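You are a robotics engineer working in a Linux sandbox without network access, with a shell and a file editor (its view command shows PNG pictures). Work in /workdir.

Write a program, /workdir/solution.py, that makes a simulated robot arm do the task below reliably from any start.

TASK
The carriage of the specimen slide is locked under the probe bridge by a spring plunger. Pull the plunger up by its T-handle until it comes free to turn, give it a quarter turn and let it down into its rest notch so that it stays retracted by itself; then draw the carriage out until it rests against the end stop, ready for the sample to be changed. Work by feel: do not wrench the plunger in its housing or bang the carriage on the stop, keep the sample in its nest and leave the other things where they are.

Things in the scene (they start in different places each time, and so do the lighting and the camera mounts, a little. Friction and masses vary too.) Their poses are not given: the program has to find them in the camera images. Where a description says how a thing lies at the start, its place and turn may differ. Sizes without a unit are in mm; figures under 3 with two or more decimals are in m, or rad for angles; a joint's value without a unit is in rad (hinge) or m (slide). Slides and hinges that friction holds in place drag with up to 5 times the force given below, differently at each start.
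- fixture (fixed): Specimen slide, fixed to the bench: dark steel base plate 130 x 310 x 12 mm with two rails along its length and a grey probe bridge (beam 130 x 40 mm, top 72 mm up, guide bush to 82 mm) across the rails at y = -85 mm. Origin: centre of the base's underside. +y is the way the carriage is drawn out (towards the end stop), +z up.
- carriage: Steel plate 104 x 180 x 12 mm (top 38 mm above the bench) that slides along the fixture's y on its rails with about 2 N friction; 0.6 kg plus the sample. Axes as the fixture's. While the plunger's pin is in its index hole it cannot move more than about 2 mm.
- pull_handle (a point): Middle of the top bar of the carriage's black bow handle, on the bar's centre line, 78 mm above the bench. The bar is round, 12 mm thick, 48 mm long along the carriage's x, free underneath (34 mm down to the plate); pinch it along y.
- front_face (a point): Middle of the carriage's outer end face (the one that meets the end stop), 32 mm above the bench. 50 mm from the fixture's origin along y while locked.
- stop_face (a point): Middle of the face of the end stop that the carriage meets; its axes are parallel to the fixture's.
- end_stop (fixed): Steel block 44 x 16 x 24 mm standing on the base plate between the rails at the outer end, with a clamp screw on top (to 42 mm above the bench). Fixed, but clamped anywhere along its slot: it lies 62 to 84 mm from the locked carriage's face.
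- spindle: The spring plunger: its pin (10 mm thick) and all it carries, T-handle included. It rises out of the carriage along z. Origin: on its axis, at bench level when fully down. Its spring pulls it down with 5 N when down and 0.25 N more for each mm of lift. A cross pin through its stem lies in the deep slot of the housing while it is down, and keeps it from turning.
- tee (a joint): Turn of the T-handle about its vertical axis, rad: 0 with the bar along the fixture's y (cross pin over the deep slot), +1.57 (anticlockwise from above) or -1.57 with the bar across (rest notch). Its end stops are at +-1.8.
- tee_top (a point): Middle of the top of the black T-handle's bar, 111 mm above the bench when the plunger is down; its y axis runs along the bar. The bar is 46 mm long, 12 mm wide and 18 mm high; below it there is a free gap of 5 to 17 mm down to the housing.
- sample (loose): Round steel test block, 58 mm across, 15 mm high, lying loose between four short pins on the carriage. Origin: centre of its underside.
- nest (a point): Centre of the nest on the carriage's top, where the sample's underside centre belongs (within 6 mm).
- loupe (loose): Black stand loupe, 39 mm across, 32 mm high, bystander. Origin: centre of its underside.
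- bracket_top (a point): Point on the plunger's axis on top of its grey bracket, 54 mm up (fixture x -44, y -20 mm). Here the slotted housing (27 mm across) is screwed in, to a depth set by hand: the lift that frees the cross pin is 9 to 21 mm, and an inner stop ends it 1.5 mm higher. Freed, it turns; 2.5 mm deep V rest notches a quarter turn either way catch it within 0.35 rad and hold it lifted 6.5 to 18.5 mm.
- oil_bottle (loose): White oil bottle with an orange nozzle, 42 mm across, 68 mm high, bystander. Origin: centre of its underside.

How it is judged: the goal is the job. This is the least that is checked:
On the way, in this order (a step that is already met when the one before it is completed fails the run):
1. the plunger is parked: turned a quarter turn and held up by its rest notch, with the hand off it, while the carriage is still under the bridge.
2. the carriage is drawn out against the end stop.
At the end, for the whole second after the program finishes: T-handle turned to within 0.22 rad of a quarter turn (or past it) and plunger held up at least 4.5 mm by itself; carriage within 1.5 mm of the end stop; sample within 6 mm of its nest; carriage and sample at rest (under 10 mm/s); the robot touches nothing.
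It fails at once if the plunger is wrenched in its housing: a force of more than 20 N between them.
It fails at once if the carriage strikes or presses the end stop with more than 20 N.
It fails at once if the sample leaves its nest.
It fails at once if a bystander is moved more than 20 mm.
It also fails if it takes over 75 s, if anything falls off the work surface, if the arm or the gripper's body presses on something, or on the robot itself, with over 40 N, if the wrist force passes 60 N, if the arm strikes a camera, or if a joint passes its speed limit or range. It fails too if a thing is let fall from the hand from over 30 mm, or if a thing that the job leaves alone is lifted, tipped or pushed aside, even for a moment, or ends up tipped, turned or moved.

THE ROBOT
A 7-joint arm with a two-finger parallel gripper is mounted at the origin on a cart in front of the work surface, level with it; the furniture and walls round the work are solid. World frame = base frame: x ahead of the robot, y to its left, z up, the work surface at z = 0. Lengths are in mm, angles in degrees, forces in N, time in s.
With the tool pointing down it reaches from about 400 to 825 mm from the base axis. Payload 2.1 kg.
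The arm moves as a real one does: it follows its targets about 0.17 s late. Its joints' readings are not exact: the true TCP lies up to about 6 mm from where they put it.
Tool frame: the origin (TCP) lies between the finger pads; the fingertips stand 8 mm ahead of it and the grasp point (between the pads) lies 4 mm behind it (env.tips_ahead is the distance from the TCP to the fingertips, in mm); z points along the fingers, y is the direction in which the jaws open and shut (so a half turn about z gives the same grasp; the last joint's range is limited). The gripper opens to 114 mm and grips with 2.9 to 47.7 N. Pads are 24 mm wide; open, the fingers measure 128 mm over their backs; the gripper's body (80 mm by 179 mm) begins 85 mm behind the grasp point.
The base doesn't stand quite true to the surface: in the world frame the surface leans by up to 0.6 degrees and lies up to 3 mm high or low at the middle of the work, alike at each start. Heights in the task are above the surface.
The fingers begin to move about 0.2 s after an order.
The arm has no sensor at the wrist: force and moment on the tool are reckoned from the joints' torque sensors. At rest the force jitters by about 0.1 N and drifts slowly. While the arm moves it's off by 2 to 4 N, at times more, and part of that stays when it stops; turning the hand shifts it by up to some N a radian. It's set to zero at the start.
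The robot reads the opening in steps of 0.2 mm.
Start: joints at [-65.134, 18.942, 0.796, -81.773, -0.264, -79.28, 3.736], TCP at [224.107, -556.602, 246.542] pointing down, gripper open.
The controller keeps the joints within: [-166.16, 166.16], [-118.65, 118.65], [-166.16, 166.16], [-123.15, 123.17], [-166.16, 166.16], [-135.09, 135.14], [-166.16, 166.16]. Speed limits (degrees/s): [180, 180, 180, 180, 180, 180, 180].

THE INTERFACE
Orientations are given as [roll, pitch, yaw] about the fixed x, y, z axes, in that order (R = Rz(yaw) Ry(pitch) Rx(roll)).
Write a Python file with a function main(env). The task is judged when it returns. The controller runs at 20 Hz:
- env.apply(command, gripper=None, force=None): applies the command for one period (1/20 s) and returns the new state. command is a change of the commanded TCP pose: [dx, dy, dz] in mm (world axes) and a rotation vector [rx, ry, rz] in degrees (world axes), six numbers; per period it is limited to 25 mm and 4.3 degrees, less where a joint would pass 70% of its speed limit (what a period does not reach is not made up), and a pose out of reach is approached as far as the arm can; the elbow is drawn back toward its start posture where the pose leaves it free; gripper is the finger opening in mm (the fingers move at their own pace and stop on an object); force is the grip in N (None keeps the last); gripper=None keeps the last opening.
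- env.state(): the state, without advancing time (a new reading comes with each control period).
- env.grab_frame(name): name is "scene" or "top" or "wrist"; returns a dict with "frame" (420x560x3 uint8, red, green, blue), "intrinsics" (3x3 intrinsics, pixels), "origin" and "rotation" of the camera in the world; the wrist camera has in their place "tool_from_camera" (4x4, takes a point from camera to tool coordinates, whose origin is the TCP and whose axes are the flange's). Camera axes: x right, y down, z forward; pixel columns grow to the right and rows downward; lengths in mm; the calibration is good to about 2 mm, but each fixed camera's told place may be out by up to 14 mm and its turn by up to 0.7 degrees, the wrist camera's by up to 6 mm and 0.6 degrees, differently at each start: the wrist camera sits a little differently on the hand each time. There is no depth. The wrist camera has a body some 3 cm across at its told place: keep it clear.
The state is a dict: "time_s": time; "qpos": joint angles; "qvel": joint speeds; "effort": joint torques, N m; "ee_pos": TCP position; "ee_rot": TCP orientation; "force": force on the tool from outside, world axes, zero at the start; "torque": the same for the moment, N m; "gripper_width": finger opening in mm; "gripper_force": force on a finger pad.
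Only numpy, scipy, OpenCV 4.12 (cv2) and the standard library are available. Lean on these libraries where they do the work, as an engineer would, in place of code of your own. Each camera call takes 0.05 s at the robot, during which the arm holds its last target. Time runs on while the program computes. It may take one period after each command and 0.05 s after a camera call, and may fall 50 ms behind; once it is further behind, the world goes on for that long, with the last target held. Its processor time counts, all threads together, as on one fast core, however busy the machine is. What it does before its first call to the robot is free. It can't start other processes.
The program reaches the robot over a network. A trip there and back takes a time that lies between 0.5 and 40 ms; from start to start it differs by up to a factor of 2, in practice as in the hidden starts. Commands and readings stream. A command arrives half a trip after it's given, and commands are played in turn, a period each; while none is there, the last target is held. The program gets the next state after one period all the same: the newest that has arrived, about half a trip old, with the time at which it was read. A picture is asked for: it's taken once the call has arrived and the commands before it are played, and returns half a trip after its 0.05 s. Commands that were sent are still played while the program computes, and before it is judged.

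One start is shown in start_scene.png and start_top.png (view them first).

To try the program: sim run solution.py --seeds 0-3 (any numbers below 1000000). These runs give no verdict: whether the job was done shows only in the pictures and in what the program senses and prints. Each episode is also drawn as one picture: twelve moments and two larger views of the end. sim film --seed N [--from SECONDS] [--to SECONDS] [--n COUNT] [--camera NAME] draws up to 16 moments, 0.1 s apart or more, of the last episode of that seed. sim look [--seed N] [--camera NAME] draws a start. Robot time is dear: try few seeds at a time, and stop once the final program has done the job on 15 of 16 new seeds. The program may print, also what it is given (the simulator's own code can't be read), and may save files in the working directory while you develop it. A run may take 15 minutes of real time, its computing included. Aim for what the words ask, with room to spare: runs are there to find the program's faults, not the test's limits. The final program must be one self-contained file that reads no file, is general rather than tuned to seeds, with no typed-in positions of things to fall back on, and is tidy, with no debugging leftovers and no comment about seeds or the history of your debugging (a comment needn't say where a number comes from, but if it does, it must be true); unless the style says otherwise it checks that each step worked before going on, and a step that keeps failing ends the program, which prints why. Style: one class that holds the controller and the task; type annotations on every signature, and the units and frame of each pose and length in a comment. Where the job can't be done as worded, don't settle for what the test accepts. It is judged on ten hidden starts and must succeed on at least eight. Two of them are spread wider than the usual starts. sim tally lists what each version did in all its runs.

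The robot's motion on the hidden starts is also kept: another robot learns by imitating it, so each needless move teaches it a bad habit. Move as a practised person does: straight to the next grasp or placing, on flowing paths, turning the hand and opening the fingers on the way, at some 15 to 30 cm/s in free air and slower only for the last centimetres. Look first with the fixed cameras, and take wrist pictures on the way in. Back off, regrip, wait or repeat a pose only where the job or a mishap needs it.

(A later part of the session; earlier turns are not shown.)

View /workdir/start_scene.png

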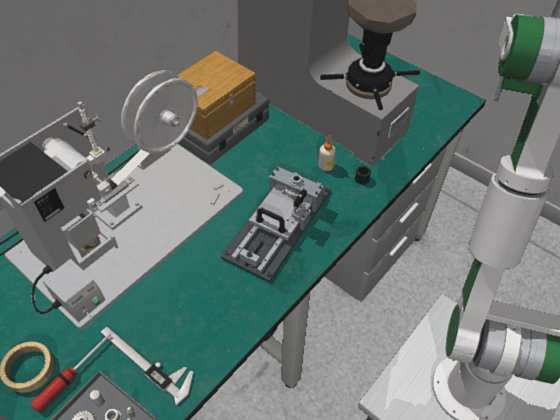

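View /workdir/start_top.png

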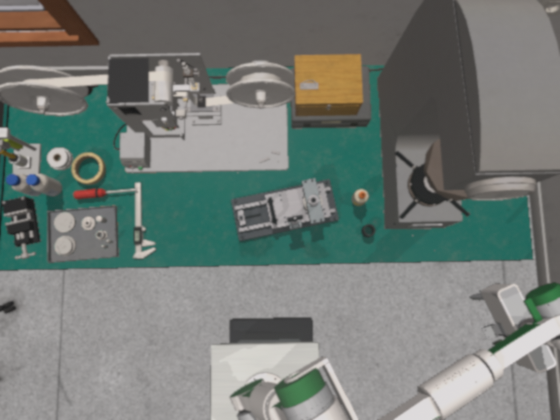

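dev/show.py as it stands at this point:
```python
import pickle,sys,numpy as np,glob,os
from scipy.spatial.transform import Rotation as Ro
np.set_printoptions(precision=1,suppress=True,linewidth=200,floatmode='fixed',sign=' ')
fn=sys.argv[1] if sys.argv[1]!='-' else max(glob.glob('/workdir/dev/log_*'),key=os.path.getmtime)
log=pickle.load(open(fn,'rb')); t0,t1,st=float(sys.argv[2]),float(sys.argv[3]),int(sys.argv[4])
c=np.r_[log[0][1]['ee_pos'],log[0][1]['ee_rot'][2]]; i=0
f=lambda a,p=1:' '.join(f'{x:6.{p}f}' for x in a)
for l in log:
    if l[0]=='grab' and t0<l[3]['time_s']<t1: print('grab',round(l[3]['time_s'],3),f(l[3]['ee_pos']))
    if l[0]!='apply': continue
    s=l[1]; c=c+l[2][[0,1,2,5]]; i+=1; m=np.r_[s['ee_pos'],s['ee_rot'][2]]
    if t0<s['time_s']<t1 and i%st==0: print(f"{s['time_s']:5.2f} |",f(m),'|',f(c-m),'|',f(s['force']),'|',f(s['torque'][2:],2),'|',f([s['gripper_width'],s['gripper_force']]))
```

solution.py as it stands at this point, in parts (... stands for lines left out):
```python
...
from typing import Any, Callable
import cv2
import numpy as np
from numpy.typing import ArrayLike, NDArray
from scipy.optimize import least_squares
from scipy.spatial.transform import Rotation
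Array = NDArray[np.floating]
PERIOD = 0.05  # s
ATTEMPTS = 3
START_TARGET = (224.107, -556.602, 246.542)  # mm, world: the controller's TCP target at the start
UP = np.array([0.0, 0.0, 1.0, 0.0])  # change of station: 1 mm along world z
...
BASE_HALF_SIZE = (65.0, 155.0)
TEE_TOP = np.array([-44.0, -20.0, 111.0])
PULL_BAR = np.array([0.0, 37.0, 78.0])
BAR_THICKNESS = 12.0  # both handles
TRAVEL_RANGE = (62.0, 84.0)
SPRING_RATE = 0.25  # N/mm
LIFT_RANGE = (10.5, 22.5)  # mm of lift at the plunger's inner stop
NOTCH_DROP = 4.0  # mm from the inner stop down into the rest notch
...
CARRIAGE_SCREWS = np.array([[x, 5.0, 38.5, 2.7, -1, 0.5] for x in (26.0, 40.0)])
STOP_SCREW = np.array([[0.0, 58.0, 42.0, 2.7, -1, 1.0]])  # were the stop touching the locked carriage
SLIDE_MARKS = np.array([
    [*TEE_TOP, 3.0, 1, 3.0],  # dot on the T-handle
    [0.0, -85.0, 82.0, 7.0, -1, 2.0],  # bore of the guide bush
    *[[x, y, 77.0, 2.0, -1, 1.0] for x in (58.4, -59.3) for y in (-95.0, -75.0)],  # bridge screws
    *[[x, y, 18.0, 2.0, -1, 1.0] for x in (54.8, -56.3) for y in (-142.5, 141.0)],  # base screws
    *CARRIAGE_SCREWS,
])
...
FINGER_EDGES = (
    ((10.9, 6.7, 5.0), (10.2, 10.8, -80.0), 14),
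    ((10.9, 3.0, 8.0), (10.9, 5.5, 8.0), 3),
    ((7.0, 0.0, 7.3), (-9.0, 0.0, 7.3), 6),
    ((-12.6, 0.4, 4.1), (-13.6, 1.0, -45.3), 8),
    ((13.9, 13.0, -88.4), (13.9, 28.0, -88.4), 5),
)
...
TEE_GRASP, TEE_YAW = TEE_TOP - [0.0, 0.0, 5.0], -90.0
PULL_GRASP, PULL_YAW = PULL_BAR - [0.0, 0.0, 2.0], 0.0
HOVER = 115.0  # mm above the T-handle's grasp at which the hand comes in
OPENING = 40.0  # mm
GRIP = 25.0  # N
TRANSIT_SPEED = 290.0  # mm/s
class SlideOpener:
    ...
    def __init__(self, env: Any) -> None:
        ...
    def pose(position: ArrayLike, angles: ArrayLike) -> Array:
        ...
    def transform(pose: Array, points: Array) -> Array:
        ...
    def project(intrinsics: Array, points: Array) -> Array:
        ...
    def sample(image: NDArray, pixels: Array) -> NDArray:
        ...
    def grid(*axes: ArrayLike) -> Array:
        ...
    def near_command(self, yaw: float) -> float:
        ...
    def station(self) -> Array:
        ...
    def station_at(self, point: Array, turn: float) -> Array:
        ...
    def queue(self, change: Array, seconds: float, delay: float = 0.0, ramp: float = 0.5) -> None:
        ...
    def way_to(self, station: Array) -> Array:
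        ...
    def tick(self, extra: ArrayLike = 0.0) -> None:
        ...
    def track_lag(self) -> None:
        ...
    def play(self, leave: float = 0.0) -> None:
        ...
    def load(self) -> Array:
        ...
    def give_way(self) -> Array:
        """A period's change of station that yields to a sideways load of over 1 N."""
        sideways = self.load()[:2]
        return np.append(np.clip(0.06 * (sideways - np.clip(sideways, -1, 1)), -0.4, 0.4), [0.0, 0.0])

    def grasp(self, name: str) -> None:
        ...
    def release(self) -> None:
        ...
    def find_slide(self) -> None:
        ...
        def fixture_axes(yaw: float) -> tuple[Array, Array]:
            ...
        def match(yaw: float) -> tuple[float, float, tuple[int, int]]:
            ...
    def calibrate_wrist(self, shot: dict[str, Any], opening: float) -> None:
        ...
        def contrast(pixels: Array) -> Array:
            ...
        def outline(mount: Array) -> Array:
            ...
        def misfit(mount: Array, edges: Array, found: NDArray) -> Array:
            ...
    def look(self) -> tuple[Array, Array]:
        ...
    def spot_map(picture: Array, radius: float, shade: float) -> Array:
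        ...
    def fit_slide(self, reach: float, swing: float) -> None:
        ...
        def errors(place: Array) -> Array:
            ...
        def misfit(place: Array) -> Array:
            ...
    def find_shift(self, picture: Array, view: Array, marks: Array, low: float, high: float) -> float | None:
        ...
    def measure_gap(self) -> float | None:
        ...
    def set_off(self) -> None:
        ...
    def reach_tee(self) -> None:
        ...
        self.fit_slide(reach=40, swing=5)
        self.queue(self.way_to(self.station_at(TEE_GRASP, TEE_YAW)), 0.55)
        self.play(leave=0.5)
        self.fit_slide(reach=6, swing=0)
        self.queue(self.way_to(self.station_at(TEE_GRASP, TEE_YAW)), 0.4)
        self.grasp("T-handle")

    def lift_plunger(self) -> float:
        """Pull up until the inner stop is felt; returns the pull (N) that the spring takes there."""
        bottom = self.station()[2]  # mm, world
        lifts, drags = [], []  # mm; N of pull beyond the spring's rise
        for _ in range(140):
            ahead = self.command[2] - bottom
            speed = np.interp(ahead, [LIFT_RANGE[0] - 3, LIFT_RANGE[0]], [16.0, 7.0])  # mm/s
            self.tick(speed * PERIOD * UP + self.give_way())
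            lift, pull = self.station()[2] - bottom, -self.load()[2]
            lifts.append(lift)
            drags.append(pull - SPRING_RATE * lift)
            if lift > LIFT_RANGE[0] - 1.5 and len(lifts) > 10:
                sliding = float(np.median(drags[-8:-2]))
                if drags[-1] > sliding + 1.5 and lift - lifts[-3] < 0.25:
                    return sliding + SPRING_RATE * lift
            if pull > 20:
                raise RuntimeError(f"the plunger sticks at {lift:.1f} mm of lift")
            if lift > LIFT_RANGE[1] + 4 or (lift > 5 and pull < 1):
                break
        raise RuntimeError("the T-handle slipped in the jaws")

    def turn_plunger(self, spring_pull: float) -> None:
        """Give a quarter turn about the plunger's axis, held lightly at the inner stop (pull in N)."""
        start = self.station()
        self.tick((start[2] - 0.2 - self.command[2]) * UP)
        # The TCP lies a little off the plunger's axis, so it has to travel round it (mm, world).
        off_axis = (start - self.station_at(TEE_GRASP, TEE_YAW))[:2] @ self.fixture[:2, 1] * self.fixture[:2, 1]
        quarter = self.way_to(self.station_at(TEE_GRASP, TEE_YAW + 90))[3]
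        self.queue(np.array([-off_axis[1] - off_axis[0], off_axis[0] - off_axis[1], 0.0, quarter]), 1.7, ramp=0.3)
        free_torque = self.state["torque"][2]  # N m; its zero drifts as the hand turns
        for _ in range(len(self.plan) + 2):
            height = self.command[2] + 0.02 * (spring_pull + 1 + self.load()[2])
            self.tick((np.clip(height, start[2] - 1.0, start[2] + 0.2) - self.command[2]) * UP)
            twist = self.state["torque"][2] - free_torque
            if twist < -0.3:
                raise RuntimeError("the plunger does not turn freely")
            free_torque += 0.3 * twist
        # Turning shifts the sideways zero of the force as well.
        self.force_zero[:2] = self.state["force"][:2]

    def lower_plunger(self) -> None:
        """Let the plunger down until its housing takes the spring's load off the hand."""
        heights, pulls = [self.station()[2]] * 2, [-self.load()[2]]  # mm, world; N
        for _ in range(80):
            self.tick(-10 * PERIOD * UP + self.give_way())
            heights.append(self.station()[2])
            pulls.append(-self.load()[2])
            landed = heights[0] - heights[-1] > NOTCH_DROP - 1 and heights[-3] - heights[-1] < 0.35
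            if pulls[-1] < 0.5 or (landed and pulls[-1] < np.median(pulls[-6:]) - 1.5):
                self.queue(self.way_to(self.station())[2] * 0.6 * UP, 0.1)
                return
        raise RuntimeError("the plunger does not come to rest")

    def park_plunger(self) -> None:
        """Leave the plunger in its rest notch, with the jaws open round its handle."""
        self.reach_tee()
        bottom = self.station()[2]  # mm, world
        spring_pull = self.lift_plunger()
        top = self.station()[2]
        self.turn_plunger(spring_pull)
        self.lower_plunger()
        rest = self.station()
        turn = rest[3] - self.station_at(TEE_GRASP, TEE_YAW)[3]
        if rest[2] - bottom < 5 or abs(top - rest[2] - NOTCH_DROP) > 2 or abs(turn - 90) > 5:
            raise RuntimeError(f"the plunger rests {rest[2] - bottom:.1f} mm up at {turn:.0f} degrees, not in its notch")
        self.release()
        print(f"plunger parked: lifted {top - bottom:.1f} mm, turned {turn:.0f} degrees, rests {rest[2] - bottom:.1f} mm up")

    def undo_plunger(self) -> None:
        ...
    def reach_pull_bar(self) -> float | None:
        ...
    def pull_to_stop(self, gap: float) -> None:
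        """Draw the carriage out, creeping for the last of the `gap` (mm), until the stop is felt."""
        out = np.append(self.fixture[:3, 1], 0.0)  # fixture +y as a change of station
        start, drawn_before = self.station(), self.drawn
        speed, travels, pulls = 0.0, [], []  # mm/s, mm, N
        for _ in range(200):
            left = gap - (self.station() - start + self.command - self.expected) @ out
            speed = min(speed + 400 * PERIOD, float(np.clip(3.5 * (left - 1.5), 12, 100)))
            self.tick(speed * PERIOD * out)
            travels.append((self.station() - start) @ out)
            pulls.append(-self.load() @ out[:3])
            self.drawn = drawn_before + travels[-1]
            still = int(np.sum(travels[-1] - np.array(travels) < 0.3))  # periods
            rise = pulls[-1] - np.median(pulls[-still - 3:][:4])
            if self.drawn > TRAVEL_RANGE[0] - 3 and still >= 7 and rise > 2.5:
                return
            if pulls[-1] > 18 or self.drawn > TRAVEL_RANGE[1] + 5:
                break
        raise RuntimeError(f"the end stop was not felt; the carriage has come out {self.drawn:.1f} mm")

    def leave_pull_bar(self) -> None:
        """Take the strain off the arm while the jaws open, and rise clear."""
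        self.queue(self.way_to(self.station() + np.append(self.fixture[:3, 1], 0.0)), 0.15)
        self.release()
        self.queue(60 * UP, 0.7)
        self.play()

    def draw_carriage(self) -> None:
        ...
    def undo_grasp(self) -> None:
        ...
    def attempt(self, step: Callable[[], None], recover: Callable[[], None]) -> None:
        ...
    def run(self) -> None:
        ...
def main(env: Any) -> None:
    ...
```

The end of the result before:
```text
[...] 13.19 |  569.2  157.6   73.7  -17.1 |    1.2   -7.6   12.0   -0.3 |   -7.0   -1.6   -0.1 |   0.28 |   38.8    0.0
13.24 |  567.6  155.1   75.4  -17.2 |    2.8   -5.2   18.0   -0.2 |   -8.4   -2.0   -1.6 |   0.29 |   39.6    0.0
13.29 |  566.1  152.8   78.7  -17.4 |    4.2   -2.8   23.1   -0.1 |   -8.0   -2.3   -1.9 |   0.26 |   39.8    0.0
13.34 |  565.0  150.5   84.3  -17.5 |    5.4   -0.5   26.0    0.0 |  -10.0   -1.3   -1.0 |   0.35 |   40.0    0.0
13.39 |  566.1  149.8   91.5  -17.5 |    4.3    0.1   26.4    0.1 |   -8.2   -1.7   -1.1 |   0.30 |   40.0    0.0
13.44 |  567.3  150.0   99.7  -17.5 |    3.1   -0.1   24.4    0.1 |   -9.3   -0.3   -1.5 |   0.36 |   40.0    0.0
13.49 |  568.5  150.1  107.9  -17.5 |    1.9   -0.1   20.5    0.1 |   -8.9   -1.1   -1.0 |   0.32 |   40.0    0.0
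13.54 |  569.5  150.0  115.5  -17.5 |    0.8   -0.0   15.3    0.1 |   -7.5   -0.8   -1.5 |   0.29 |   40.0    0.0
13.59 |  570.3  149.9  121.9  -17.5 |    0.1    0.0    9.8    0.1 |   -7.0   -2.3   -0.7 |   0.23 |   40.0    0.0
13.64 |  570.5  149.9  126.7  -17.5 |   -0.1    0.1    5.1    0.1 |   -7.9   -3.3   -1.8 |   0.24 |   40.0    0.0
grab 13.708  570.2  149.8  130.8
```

```bash
cd /workdir; python3 - <<'E'
s=open('solution.py').read()
a=s.index("    def lift_plunger"); b=s.index("    def turn_plunger")
s=s[:a]+'''    def meets_inner_stop(self, spring_pull: float) -> bool:
        """Ease off at once; at the stop, the commands still under way add pull (N) but no lift."""
        height, sent = self.station()[2], self.command[2]  # mm, world
        pulls = []
        for change in (height - 0.6 - sent, 0.0, 0.0):
            self.tick(change * UP)
            pulls.append(-self.load()[2])
        if self.station()[2] - height < 0.35 and max(pulls) > spring_pull + 2.5:
            return True
        self.tick((self.station()[2] + 0.5 - self.command[2]) * UP)
        return False

    def lift_plunger(self) -> float:
        """Pull up until the inner stop is felt; returns the pull (N) that the spring takes there."""
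        bottom = self.station()[2]  # mm, world
        drags = []  # N of pull beyond the spring's rise
        for _ in range(160):
            speed = np.interp(self.command[2] - bottom, [LIFT_RANGE[0] - 4, LIFT_RANGE[0] - 1], [16.0, 5.5])  # mm/s
            self.tick(speed * PERIOD * UP + self.give_way())
            lift, pull = self.station()[2] - bottom, -self.load()[2]
            drags.append(pull - SPRING_RATE * lift)
            spring_pull = float(np.median(drags[-9:])) + SPRING_RATE * lift
            if lift > LIFT_RANGE[0] - 1.5 and pull > spring_pull + 1.4 and self.meets_inner_stop(spring_pull):
                return spring_pull
            if pull > 20:
                raise RuntimeError(f"the plunger sticks at {lift:.1f} mm of lift")
            if lift > LIFT_RANGE[1] + 4 or (lift > 5 and pull < 1):
                break
        raise RuntimeError("the T-handle slipped in the jaws")

'''+s[b:]
s=s.replace("        self.tick((start[2] - 0.2 - self.command[2]) * UP)\n","")
a=s.index("    def lower_plunger"); b=s.index("    def park_plunger")
s=s[:a]+'''    def lower_plunger(self) -> None:
        """Let the plunger down until its housing takes the spring's load off the hand."""
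        top = self.station()[2]  # mm, world
        drops, pulls = [0.0], [-self.load()[2]]  # mm, N
        for _ in range(160):
            speed = np.interp(top - self.command[2], [NOTCH_DROP - 1, NOTCH_DROP], [12.0, 4.5])  # mm/s
            self.tick(-speed * PERIOD * UP + self.give_way())
            drops.append(top - self.station()[2])
            pulls.append(-self.load()[2])
            landed = drops[-1] > NOTCH_DROP - 0.7 and drops[-1] - drops[-2] < 0.15
            if pulls[-1] < 0.5 or (landed and pulls[-1] < np.median(pulls[-8:]) - 1.5):
                self.tick(self.way_to(self.station())[2] * 0.7 * UP)
                return
        raise RuntimeError("the plunger does not come to rest")

'''+s[b:]
s=s.replace("np.clip(0.06 * (sideways","np.clip(0.09 * (sideways")
s=s.replace("            self.tick(speed * PERIOD * out)\n","""            bearing = self.load()[2]  # N; the hand yields to it rather than lean on the rails
            self.tick(speed * PERIOD * out + 0.02 * (bearing - np.clip(bearing, -1.5, 1.5)) * UP)
""")
s=s.replace('''        """Take the strain off the arm while the jaws open, and rise clear."""
        self.queue(self.way_to(self.station() + np.append(self.fixture[:3, 1], 0.0)), 0.15)
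''','''        """Take the strain off the arm, open the jaws and rise clear."""
        self.queue(self.way_to(self.station()), 0.15)
        self.play()
''')
open('solution.py','w').write(s)
E
cat > dev/summ.py <<'E'
import pickle,sys,numpy as np,glob,os,re
np.set_printoptions(precision=1,suppress=True,linewidth=200,floatmode='fixed')
def summ(fn):
    log=pickle.load(open(fn,'rb')); A=[l for l in log if l[0]=='apply']
    g=lambda k:np.array([l[1][k] for l in A]); t,P,F,G,Q,W,M=g('time_s'),g('ee_pos'),g('force'),g('gripper_force'),g('qpos'),g('gripper_width'),g('torque')
    on=np.flatnonzero((G[1:]>20)&(G[:-1]<=20))+1; off=np.flatnonzero((G[1:]<=20)&(G[:-1]>20))+1
    if len(on)<2: print('  grasps',t[on]); return
    a,b=on[0],off[0]; z=np.median(F[a-6:a-1],0); z2=np.median(F[b+1:b+6],0)
    yaw=np.unwrap(g('ee_rot')[:,2],period=360); ts=a+np.argmax(yaw[a:b]-yaw[a]>3); te=a+np.argmax(yaw[a:b]-yaw[a]>87)
    pull=z[2]-F[:,2]; k=a+pull[a:b].argmax(); top=a+np.argmax(P[a:b,2]>P[a:b,2].max()-.5); sl=np.median(pull[top-4:top])
    print(f'  T: t={t[a]:.1f}-{t[b]:.1f} w={W[a+3]:.1f} slide={sl:.1f} peak={pull[k]:.1f} turnpull={pull[ts+8:te].min():.1f}..{pull[ts+8:te].max():.1f} sag={P[ts,2]-P[ts:te,2].min():.2f} latlift={np.linalg.norm((F-z)[a:ts,:2],axis=1).max():.1f} latlow={np.linalg.norm((F-z2)[te:b,:2],axis=1).max():.1f} push={(F-z2)[te:b,2].max():.1f} jump={np.linalg.norm(P[b:b+5,:2]-P[b-1,:2],axis=1).max():.1f} tw={np.abs(np.diff(M[a:b,2])).max():.2f}')
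    a,b=on[-1],off[-1]; z=np.median(F[a-6:a-1],0); u=P[b-1]-P[a]; u/=np.linalg.norm(u); d=(P-P[a])@u; c=a+np.argmax(d[a:b]>d[b-1]-.25); pl=(z-F)@u
    print(f'  C: t={t[a]:.1f}-{t[b]:.1f} w={W[a+3]:.1f} v_hit={(d[c-1]-d[c-3])/.1:.0f} slide={np.median(pl[c-6:c]):.1f} max={pl[a:c].max():.1f} press={pl[c:b].max():.1f} atrel={pl[b-1]:.1f} back={d[c:b].max()-d[b-1]:.2f} side={np.abs((F-z)[a:b]@[u[1],-u[0],0]).max():.1f} fz={np.abs((F-z)[a:b,2]).max():.1f} after={(d[b:b+9]-d[b-1]).min():.1f}..{(d[b:b+9]-d[b-1]).max():.1f} grasps={len(on)} q4={Q[:,3].min():.0f} q7={Q[:,6].max():.0f} maxcpu={max(A[i+1][5]-A[i][6] for i in range(len(A)-1)):.3f}')
for line in sys.stdin:
    m=re.search(r'/workdir/dev/log_\S+',line)
    if m: print('   ',os.path.basename(m.group(0))); summ(m.group(0))
    elif 'drawn, picture' not in line and 'printed' not in line: print(line.rstrip().replace("(forces smoothed over 0.04 s; joint_speed as a share of its limit)",""))
E
cat > dev/go.sh <<'E'
cd /workdir; cat solution.py dev/wrap.py > dev/t.py; sim run dev/t.py --seeds $1 | tee dev/last.txt | python3 dev/summ.py
E
bash dev/go.sh 0-3
```

```text
seed 0: ran (15.57 s)
  peaks : {'wrist_N': 15.98, 'joint_speed': 0.42}
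    plunger parked: lifted 10.8 mm, turned 90 degrees, rests 6.8 mm up
    carriage at the stop: drawn 82.0 mm; gap seen before 81.0 mm, after -0.49869747056106917 mm
    log_3565_13955.pkl
  T: t=4.7-8.9 w=11.8 slide=10.0 peak=17.6 turnpull=8.5..10.8 sag=0.09 latlift=4.3 latlow=4.7 push=-2.3 jump=6.1 tw=0.07
  C: t=10.9-13.5 w=11.4 v_hit=12 slide=1.7 max=4.2 press=6.6 atrel=4.9 back=0.03 side=3.2 fz=4.8 after=0.3..10.7 grasps=2 q4=-111 q7=118 maxcpu=0.059
seed 1: ran (16.84 s)
  peaks : {'wrist_N': 16.13, 'joint_speed': 0.41}
    plunger parked: lifted 17.2 mm, turned 90 degrees, rests 13.2 mm up
    carriage at the stop: drawn 71.8 mm; gap seen before 71.5 mm, after -0.31511009287311254 mm
    log_3464_13847.pkl
  T: t=4.6-10.3 w=11.8 slide=10.9 peak=16.6 turnpull=10.9..12.5 sag=0.19 latlift=3.0 latlow=6.7 push=-5.2 jump=9.5 tw=0.22
  C: t=12.4-14.7 w=11.4 v_hit=10 slide=1.8 max=5.6 press=7.2 atrel=3.3 back=0.04 side=1.9 fz=8.1 after=0.1..9.9 grasps=2 q4=-110 q7=81 maxcpu=0.061
seed 2: ran (16.05 s)
  peaks : {'wrist_N': 15.28, 'joint_speed': 0.41}
    plunger parked: lifted 12.6 mm, turned 90 degrees, rests 8.4 mm up
    carriage at the stop: drawn 78.3 mm; gap seen before 71.0 mm, after 0.7294802932549658 mm
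    log_3398_14226.pkl
  T: t=4.4-8.8 w=11.8 slide=10.5 peak=16.0 turnpull=10.4..12.9 sag=0.11 latlift=2.4 latlow=6.0 push=-1.0 jump=9.5 tw=0.13
  C: t=11.0-13.9 w=11.4 v_hit=12 slide=3.0 max=5.4 press=7.9 atrel=5.4 back=0.03 side=3.8 fz=4.5 after=0.3..10.6 grasps=2 q4=-112 q7=107 maxcpu=0.057
seed 3: ran (16.31 s)
  peaks : {'wrist_N': 15.02, 'joint_speed': 0.41}
    plunger parked: lifted 17.0 mm, turned 90 degrees, rests 12.9 mm up
    carriage at the stop: drawn 71.7 mm; gap seen before 67.5 mm, after 1.308158878104507 mm
    log_3541_14157.pkl
  T: t=3.9-9.6 w=11.8 slide=11.7 peak=15.6 turnpull=10.9..12.3 sag=0.09 latlift=2.2 latlow=6.8 push=-4.2 jump=11.6 tw=0.05
  C: t=11.7-14.2 w=11.4 v_hit=26 slide=2.6 max=6.5 press=7.8 atrel=4.2 back=0.02 side=1.0 fz=7.4 after=0.3..9.6 grasps=2 q4=-99 q7=73 maxcpu=0.050
4 run
```

```bash
cd /workdir/dev; cat > replay.py <<'E'
import sys; sys.path.insert(0,'/workdir')
import numpy as np,pickle,cv2,solution as S
np.set_printoptions(precision=2,suppress=True,linewidth=200)
class Env:
    def __init__(s,log): s.log=log; s.i=0; s.cur=log[0][1]
    def nxt(s,k):
        while s.log[s.i][0]!=k: s.i+=1
        s.i+=1; return s.log[s.i-1]
    def state(s): return s.cur
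    def apply(s,*a): s.cur=s.nxt('apply')[1]; return s.cur
    def grab_frame(s,n): l=s.nxt('grab'); s.cur=l[3]; return l[2]
def gaps(fn):
    """fixture pose from the logged pictures, then every later wrist picture with its view"""
    log=pickle.load(open(fn,'rb')); e=Env(log); o=S.SlideOpener(e); o.find_slide(); o.calibrate_wrist(e.grab_frame('wrist'),113.6)
    gi=[i for i,l in enumerate(log) if l[0]=='grab'][2:]; out=[]
    for n,i in enumerate(gi):
        o.state=[l[1] for l in log[:i] if l[0]=='apply'][-1]; e.i=i
        if n<2: o.fit_slide(*[(40,5),(6,0)][n]); out.append(o.station_at(S.TEE_TOP,0))
        else: p,c=o.look(); out.append((p,c@o.fixture))
    return o,out
if __name__=='__main__':
    rows=[]
    for fn in sys.argv[1:]:
        o,out=gaps(fn); print(fn,out[0],out[1]); r=[]
        for p,view in out[2:4]:
            for z,y0 in((42,110),(38.5,-15 if not r else 55)):
                x,y=np.meshgrid(np.arange(-20,50,.2),np.arange(y0,y0+45,.2))
                im=o.sample(p,o.project(o.intrinsics,o.transform(view,np.stack([x,y,0*x+z],-1)))); r.append(np.clip(np.exp(im)-10,0,255))
        rows.append(np.hstack(r))
    cv2.imwrite('w.png',np.vstack(rows))
E
python3 replay.py log_3565_13955.pkl log_3464_13847.pkl log_3398_14226.pkl log_3541_14157.pkl; python3 show.py log_3541_14157.pkl 12.8 14.6 1;  python3 show.py log_3541_14157.pkl 8.4 10.2 1
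```

View /workdir/dev/w.png

```text
log_3565_13955.pkl [485.3   28.45 110.19 -17.42] [485.23  28.94 109.96 -17.49]
log_3464_13847.pkl [496.02 -18.86 112.37  15.16] [496.26 -17.85 110.02  14.77]
log_3398_14226.pkl [474.01 -37.11 108.64 -14.81] [473.75 -36.86 109.75 -14.81]
log_3541_14157.pkl [ 530.33 -201.16  110.52    2.15] [ 529.78 -199.67  108.34    2.16]
12.82 |  568.9  -81.8   71.5    2.1 |    1.2    8.1   -2.8    0.1 |   -3.7   -2.1    5.9 |  -0.07 |   11.4   25.0
12.87 |  568.9  -80.6   71.5    2.1 |    1.2    7.5   -2.7    0.1 |   -3.5   -2.0    5.6 |  -0.05 |   11.4   25.0
12.92 |  568.8  -79.6   71.5    2.0 |    1.2    7.2   -2.7    0.1 |   -2.7   -2.2    4.5 |  -0.07 |   11.4   25.0
12.97 |  568.8  -78.8   71.5    2.1 |    1.2    7.0   -2.6    0.1 |   -2.5   -2.6    3.7 |  -0.07 |   11.4   25.0
13.02 |  568.8  -78.1   71.5    2.0 |    1.3    6.9   -2.5    0.1 |   -2.5   -2.2    3.8 |  -0.06 |   11.4   25.0
13.07 |  568.7  -77.5   71.5    2.0 |    1.3    6.8   -2.5    0.1 |   -2.7   -1.9    3.3 |  -0.05 |   11.4   25.0
13.12 |  568.7  -76.8   71.5    2.0 |    1.3    6.8   -2.4    0.1 |   -2.9   -2.4    3.6 |  -0.06 |   11.4   25.0
13.17 |  568.7  -76.2   71.5    2.0 |    1.3    6.7   -2.4    0.1 |   -2.8   -2.2    3.6 |  -0.05 |   11.4   25.0
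13.22 |  568.7  -75.6   71.5    2.0 |    1.3    6.7   -2.3    0.1 |   -2.2   -2.7    3.5 |  -0.05 |   11.4   25.0
13.27 |  568.6  -74.9   71.5    2.0 |    1.3    6.7   -2.3    0.1 |   -2.8   -2.8    3.0 |  -0.07 |   11.4   25.0
13.32 |  568.6  -74.1   71.5    2.0 |    1.3    6.4   -2.2    0.1 |   -2.7   -2.8    3.3 |  -0.06 |   11.4   25.0
13.37 |  568.6  -72.8   71.5    2.0 |    1.3    5.8   -2.2    0.1 |   -1.8   -2.5    2.4 |  -0.05 |   11.4   25.0
13.42 |  568.5  -71.5   71.5    2.0 |    1.4    5.0   -2.2    0.1 |   -2.3   -2.7    2.6 |  -0.06 |   11.4   25.0
13.47 |  568.5  -70.3   71.5    2.1 |    1.4    4.4   -2.1    0.1 |   -2.4   -3.2    2.5 |  -0.08 |   11.4   25.0
13.52 |  568.5  -70.3   71.5    2.1 |    1.3    5.0   -2.1    0.1 |   -2.3   -4.0    2.4 |  -0.06 |   11.6   25.0
13.57 |  568.5  -70.3   71.5    2.1 |    1.3    5.6   -2.1    0.1 |   -2.3   -4.6    1.7 |  -0.05 |   11.6   25.0
13.62 |  568.5  -70.2   71.5    2.0 |    1.3    6.2   -2.1    0.1 |   -2.2   -5.6    1.1 |  -0.04 |   11.6   25.0
13.67 |  568.5  -70.2   71.5    2.0 |    1.3    6.8   -2.1    0.1 |   -2.0   -6.3    0.8 |  -0.03 |   11.6   25.0
13.72 |  568.5  -70.2   71.6    2.0 |    1.2    7.4   -2.1    0.1 |   -2.1   -6.9    0.4 |  -0.04 |   11.6   25.0
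13.77 |  568.5  -70.2   71.5    2.0 |    1.2    7.9   -2.1    0.1 |   -2.5   -7.5    0.5 |  -0.05 |   11.6   25.0
13.82 |  568.5  -70.2   71.5    2.0 |    1.2    6.6   -2.2    0.1 |   -2.1   -7.8    0.7 |  -0.04 |   11.6   25.0
13.87 |  568.5  -70.2   71.6    2.0 |    1.1    1.4   -2.6    0.0 |   -2.2   -7.8    0.2 |  -0.05 |   11.6   25.0
13.92 |  568.5  -70.2   71.6    2.0 |    1.1    0.1   -2.7    0.0 |   -2.1   -7.2    0.5 |  -0.04 |   11.6   25.0
13.97 |  568.5  -70.2   71.6    2.0 |    1.1    0.1   -2.7   -0.0 |   -2.1   -6.3    0.9 |  -0.05 |   11.6   25.0
14.02 |  568.5  -70.2   71.5    2.0 |    1.1    0.1   -2.7   -0.0 |   -1.8   -5.0    1.6 |  -0.04 |   11.6   25.0
14.07 |  568.5  -70.2   71.5    2.0 |    1.1    0.1   -2.6   -0.0 |   -2.2   -4.5    1.8 |  -0.03 |   11.6   25.0
14.12 |  568.5  -70.2   71.5    2.0 |    1.1    0.1   -2.6   -0.0 |   -2.1   -4.3    2.0 |  -0.04 |   11.6   25.0
14.17 |  568.5  -69.9   71.4    2.0 |    1.1   -0.3   -2.5    0.0 |   -1.9   -2.5    2.1 |  -0.02 |   12.4    2.0
14.22 |  568.2  -67.7   71.2    2.0 |    1.3   -2.5   -2.3   -0.0 |   -1.3   -1.6    0.2 |  -0.04 |   16.9    0.5
14.27 |  568.1  -64.7   70.9    2.1 |    1.5   -5.4   -1.9   -0.0 |   -2.7   -2.2   -1.2 |  -0.08 |   23.1    0.5
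14.32 |  567.9  -61.6   70.8    2.1 |    1.6   -8.6   -0.8   -0.0 |   -2.4   -0.3   -1.5 |  -0.09 |   29.4    0.0
14.37 |  567.8  -60.6   70.7    2.4 |    1.7   -9.5    1.7   -0.3 |   -1.8   -1.2   -1.7 |  -0.07 |   35.7    0.0
14.42 |  568.0  -61.2   71.1    2.4 |    1.6   -9.0    5.6   -0.4 |   -1.6   -1.6   -1.8 |  -0.09 |   38.6    0.0
14.47 |  568.0  -63.3   71.9    2.3 |    1.5   -6.9   10.9   -0.3 |   -2.4    0.1   -1.4 |  -0.01 |   39.4    0.0
14.52 |  567.8  -65.1   73.1    2.2 |    1.7   -5.0   17.3   -0.2 |   -3.0    0.9   -2.1 |   0.02 |   39.8    0.0
14.57 |  567.6  -67.0   76.0    2.1 |    2.0   -3.2   22.9   -0.0 |   -2.9    0.1   -2.5 |  -0.02 |   40.0    0.0
 8.44 |  528.9 -201.7  120.0    1.8 |    3.2    1.5   -5.2    0.4 |   -6.9    1.5  -13.3 |  -0.09 |   11.8   25.0
 8.49 |  528.9 -201.7  120.0    1.8 |    3.2    1.6   -5.8    0.3 |   -7.5    1.6  -13.2 |  -0.07 |   11.8   25.0
 8.54 |  528.9 -201.7  120.0    1.9 |    3.2    1.6   -6.3    0.3 |   -7.4    1.6  -13.2 |  -0.07 |   11.8   25.0
 8.59 |  529.1 -201.7  120.0    1.9 |    3.0    1.6   -6.7    0.3 |   -7.0    2.1  -13.2 |  -0.05 |   11.8   25.0
 8.64 |  529.0 -201.7  120.0    1.9 |    3.0    1.6   -6.9    0.3 |   -7.4    2.3  -12.6 |  -0.05 |   11.8   25.0
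 8.69 |  529.0 -201.7  119.9    1.9 |    3.1    1.6   -7.0    0.3 |   -7.4    2.4  -11.9 |  -0.06 |   11.8   25.0
 8.74 |  529.0 -201.7  119.6    1.9 |    3.1    1.6   -6.9    0.3 |   -7.6    2.9  -11.7 |  -0.04 |   11.8   25.0
 8.79 |  529.0 -201.7  119.3    1.9 |    3.1    1.6   -6.8    0.3 |   -7.3    2.8  -11.5 |  -0.03 |   11.8   25.0
 8.84 |  529.0 -201.7  119.0    1.9 |    3.1    1.6   -6.7    0.3 |   -7.4    2.6  -11.5 |  -0.04 |   11.8   25.0
 8.89 |  528.9 -201.7  118.7    1.9 |    3.1    1.6   -6.7    0.3 |   -7.1    2.7  -11.3 |  -0.03 |   11.8   25.0
 8.94 |  528.9 -201.7  118.4    1.9 |    3.2    1.6   -6.6    0.3 |   -7.0    2.6  -11.1 |  -0.03 |   11.8   25.0
 8.99 |  528.9 -201.6  118.1    1.9 |    3.2    1.5   -6.5    0.2 |   -6.7    2.5  -10.9 |  -0.03 |   11.8   25.0
 9.04 |  528.9 -201.6  117.8    1.9 |    3.2    1.5   -6.4    0.2 |   -6.8    2.4  -10.8 |  -0.04 |   11.8   25.0
 9.09 |  528.9 -201.6  117.5    1.9 |    3.2    1.5   -6.4    0.2 |   -6.9    2.3  -10.7 |  -0.03 |   11.8   25.0
 9.14 |  528.9 -201.6  117.1    1.9 |    3.2    1.5   -6.3    0.2 |   -6.9    1.9  -10.2 |  -0.04 |   11.8   25.0
 9.19 |  528.9 -201.6  116.6    2.0 |    3.2    1.5   -6.0    0.2 |   -7.2    1.8  -10.3 |  -0.04 |   11.8   25.0
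 9.24 |  528.9 -201.6  116.2    2.0 |    3.2    1.5   -5.7    0.2 |   -7.5    1.7   -9.5 |  -0.05 |   11.8   25.0
 9.29 |  528.9 -201.5  116.0    2.0 |    3.2    1.4   -5.8    0.2 |   -7.9    1.9   -6.1 |  -0.04 |   11.8   25.0
 9.34 |  528.9 -201.5  116.0    2.0 |    3.2    1.4   -3.6    0.2 |   -8.3    2.1   -5.5 |  -0.04 |   11.8   25.0
 9.39 |  528.9 -201.5  116.0    2.0 |    3.2    1.4   -3.6    0.2 |   -8.2    2.1   -6.3 |  -0.05 |   11.8   25.0
 9.44 |  528.9 -201.5  116.1    2.0 |    3.2    1.4   -3.6    0.2 |   -7.9    1.9   -8.0 |  -0.04 |   11.8   25.0
 9.49 |  528.9 -201.5  116.1    2.0 |    3.2    1.4   -3.6    0.2 |   -7.8    1.7   -9.0 |  -0.04 |   11.8   25.0
 9.54 |  528.8 -201.5  116.1    2.0 |    3.2    1.4   -3.7    0.2 |   -7.6    1.7   -9.4 |  -0.04 |   11.8   25.0
 9.59 |  530.7 -201.7  116.7    2.0 |    1.4    1.5   -4.3    0.2 |   -5.7    2.5   -3.7 |  -0.01 |   12.9    0.9
 9.64 |  536.9 -202.5  119.8    2.3 |   -4.8    2.4   -7.4   -0.1 |   -2.9    0.6   -1.3 |   0.00 |   17.3    0.0
 9.69 |  540.4 -201.1  121.0    2.5 |   -8.3    1.0   -8.4   -0.4 |   -2.5   -0.1   -0.4 |  -0.05 |   23.3    0.0
 9.74 |  539.1 -198.8  120.8    2.7 |   -7.0   -1.3   -7.2   -0.5 |   -1.8   -0.9   -0.7 |  -0.07 |   29.8    0.0
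 9.79 |  536.8 -198.3  120.4    2.6 |   -4.8   -1.8   -4.1   -0.4 |   -1.8   -0.1   -1.4 |  -0.03 |   35.9    0.0
 9.84 |  535.8 -199.3  120.1    2.5 |   -3.7   -0.8    0.3   -0.3 |   -1.7   -0.1   -1.5 |  -0.01 |   38.6    0.0
 9.89 |  535.0 -200.3  120.1    2.3 |   -2.8    0.2    5.3   -0.2 |   -1.4   -0.3   -0.9 |  -0.02 |   39.6    0.0
 9.94 |  533.4 -201.0  120.5    2.2 |   -0.8    1.6   10.0   -0.0 |   -1.6    0.1   -0.3 |  -0.02 |   39.8    0.0
 9.99 |  531.6 -201.5  121.9    2.1 |    2.1    3.7   12.7    0.1 |   -1.8   -0.2   -1.5 |  -0.00 |   40.0    0.0
10.04 |  530.4 -200.9  124.9    2.1 |    5.3    6.0   12.4    0.1 |   -2.5    0.7   -1.9 |   0.01 |   40.0    0.0
10.09 |  531.1 -200.2  128.8    2.1 |    7.6    9.6    9.5    0.1 |   -2.1   -0.3   -2.3 |  -0.02 |   40.0    0.0
10.14 |  532.5 -198.8  132.7    2.1 |   10.3   13.9    5.7    0.1 |   -2.9   -1.0   -1.2 |  -0.05 |   40.0    0.0
10.19 |  534.3 -196.5  135.8    2.0 |   13.1   18.2    2.6    0.1 |   -2.6   -1.0   -1.7 |  -0.06 |   40.0    0.0
[ WARN:0@0.947] global loadsave.cpp:1063 imwrite_ Unsupported depth image for selected encoder is fallbacked to CV_8U.
```

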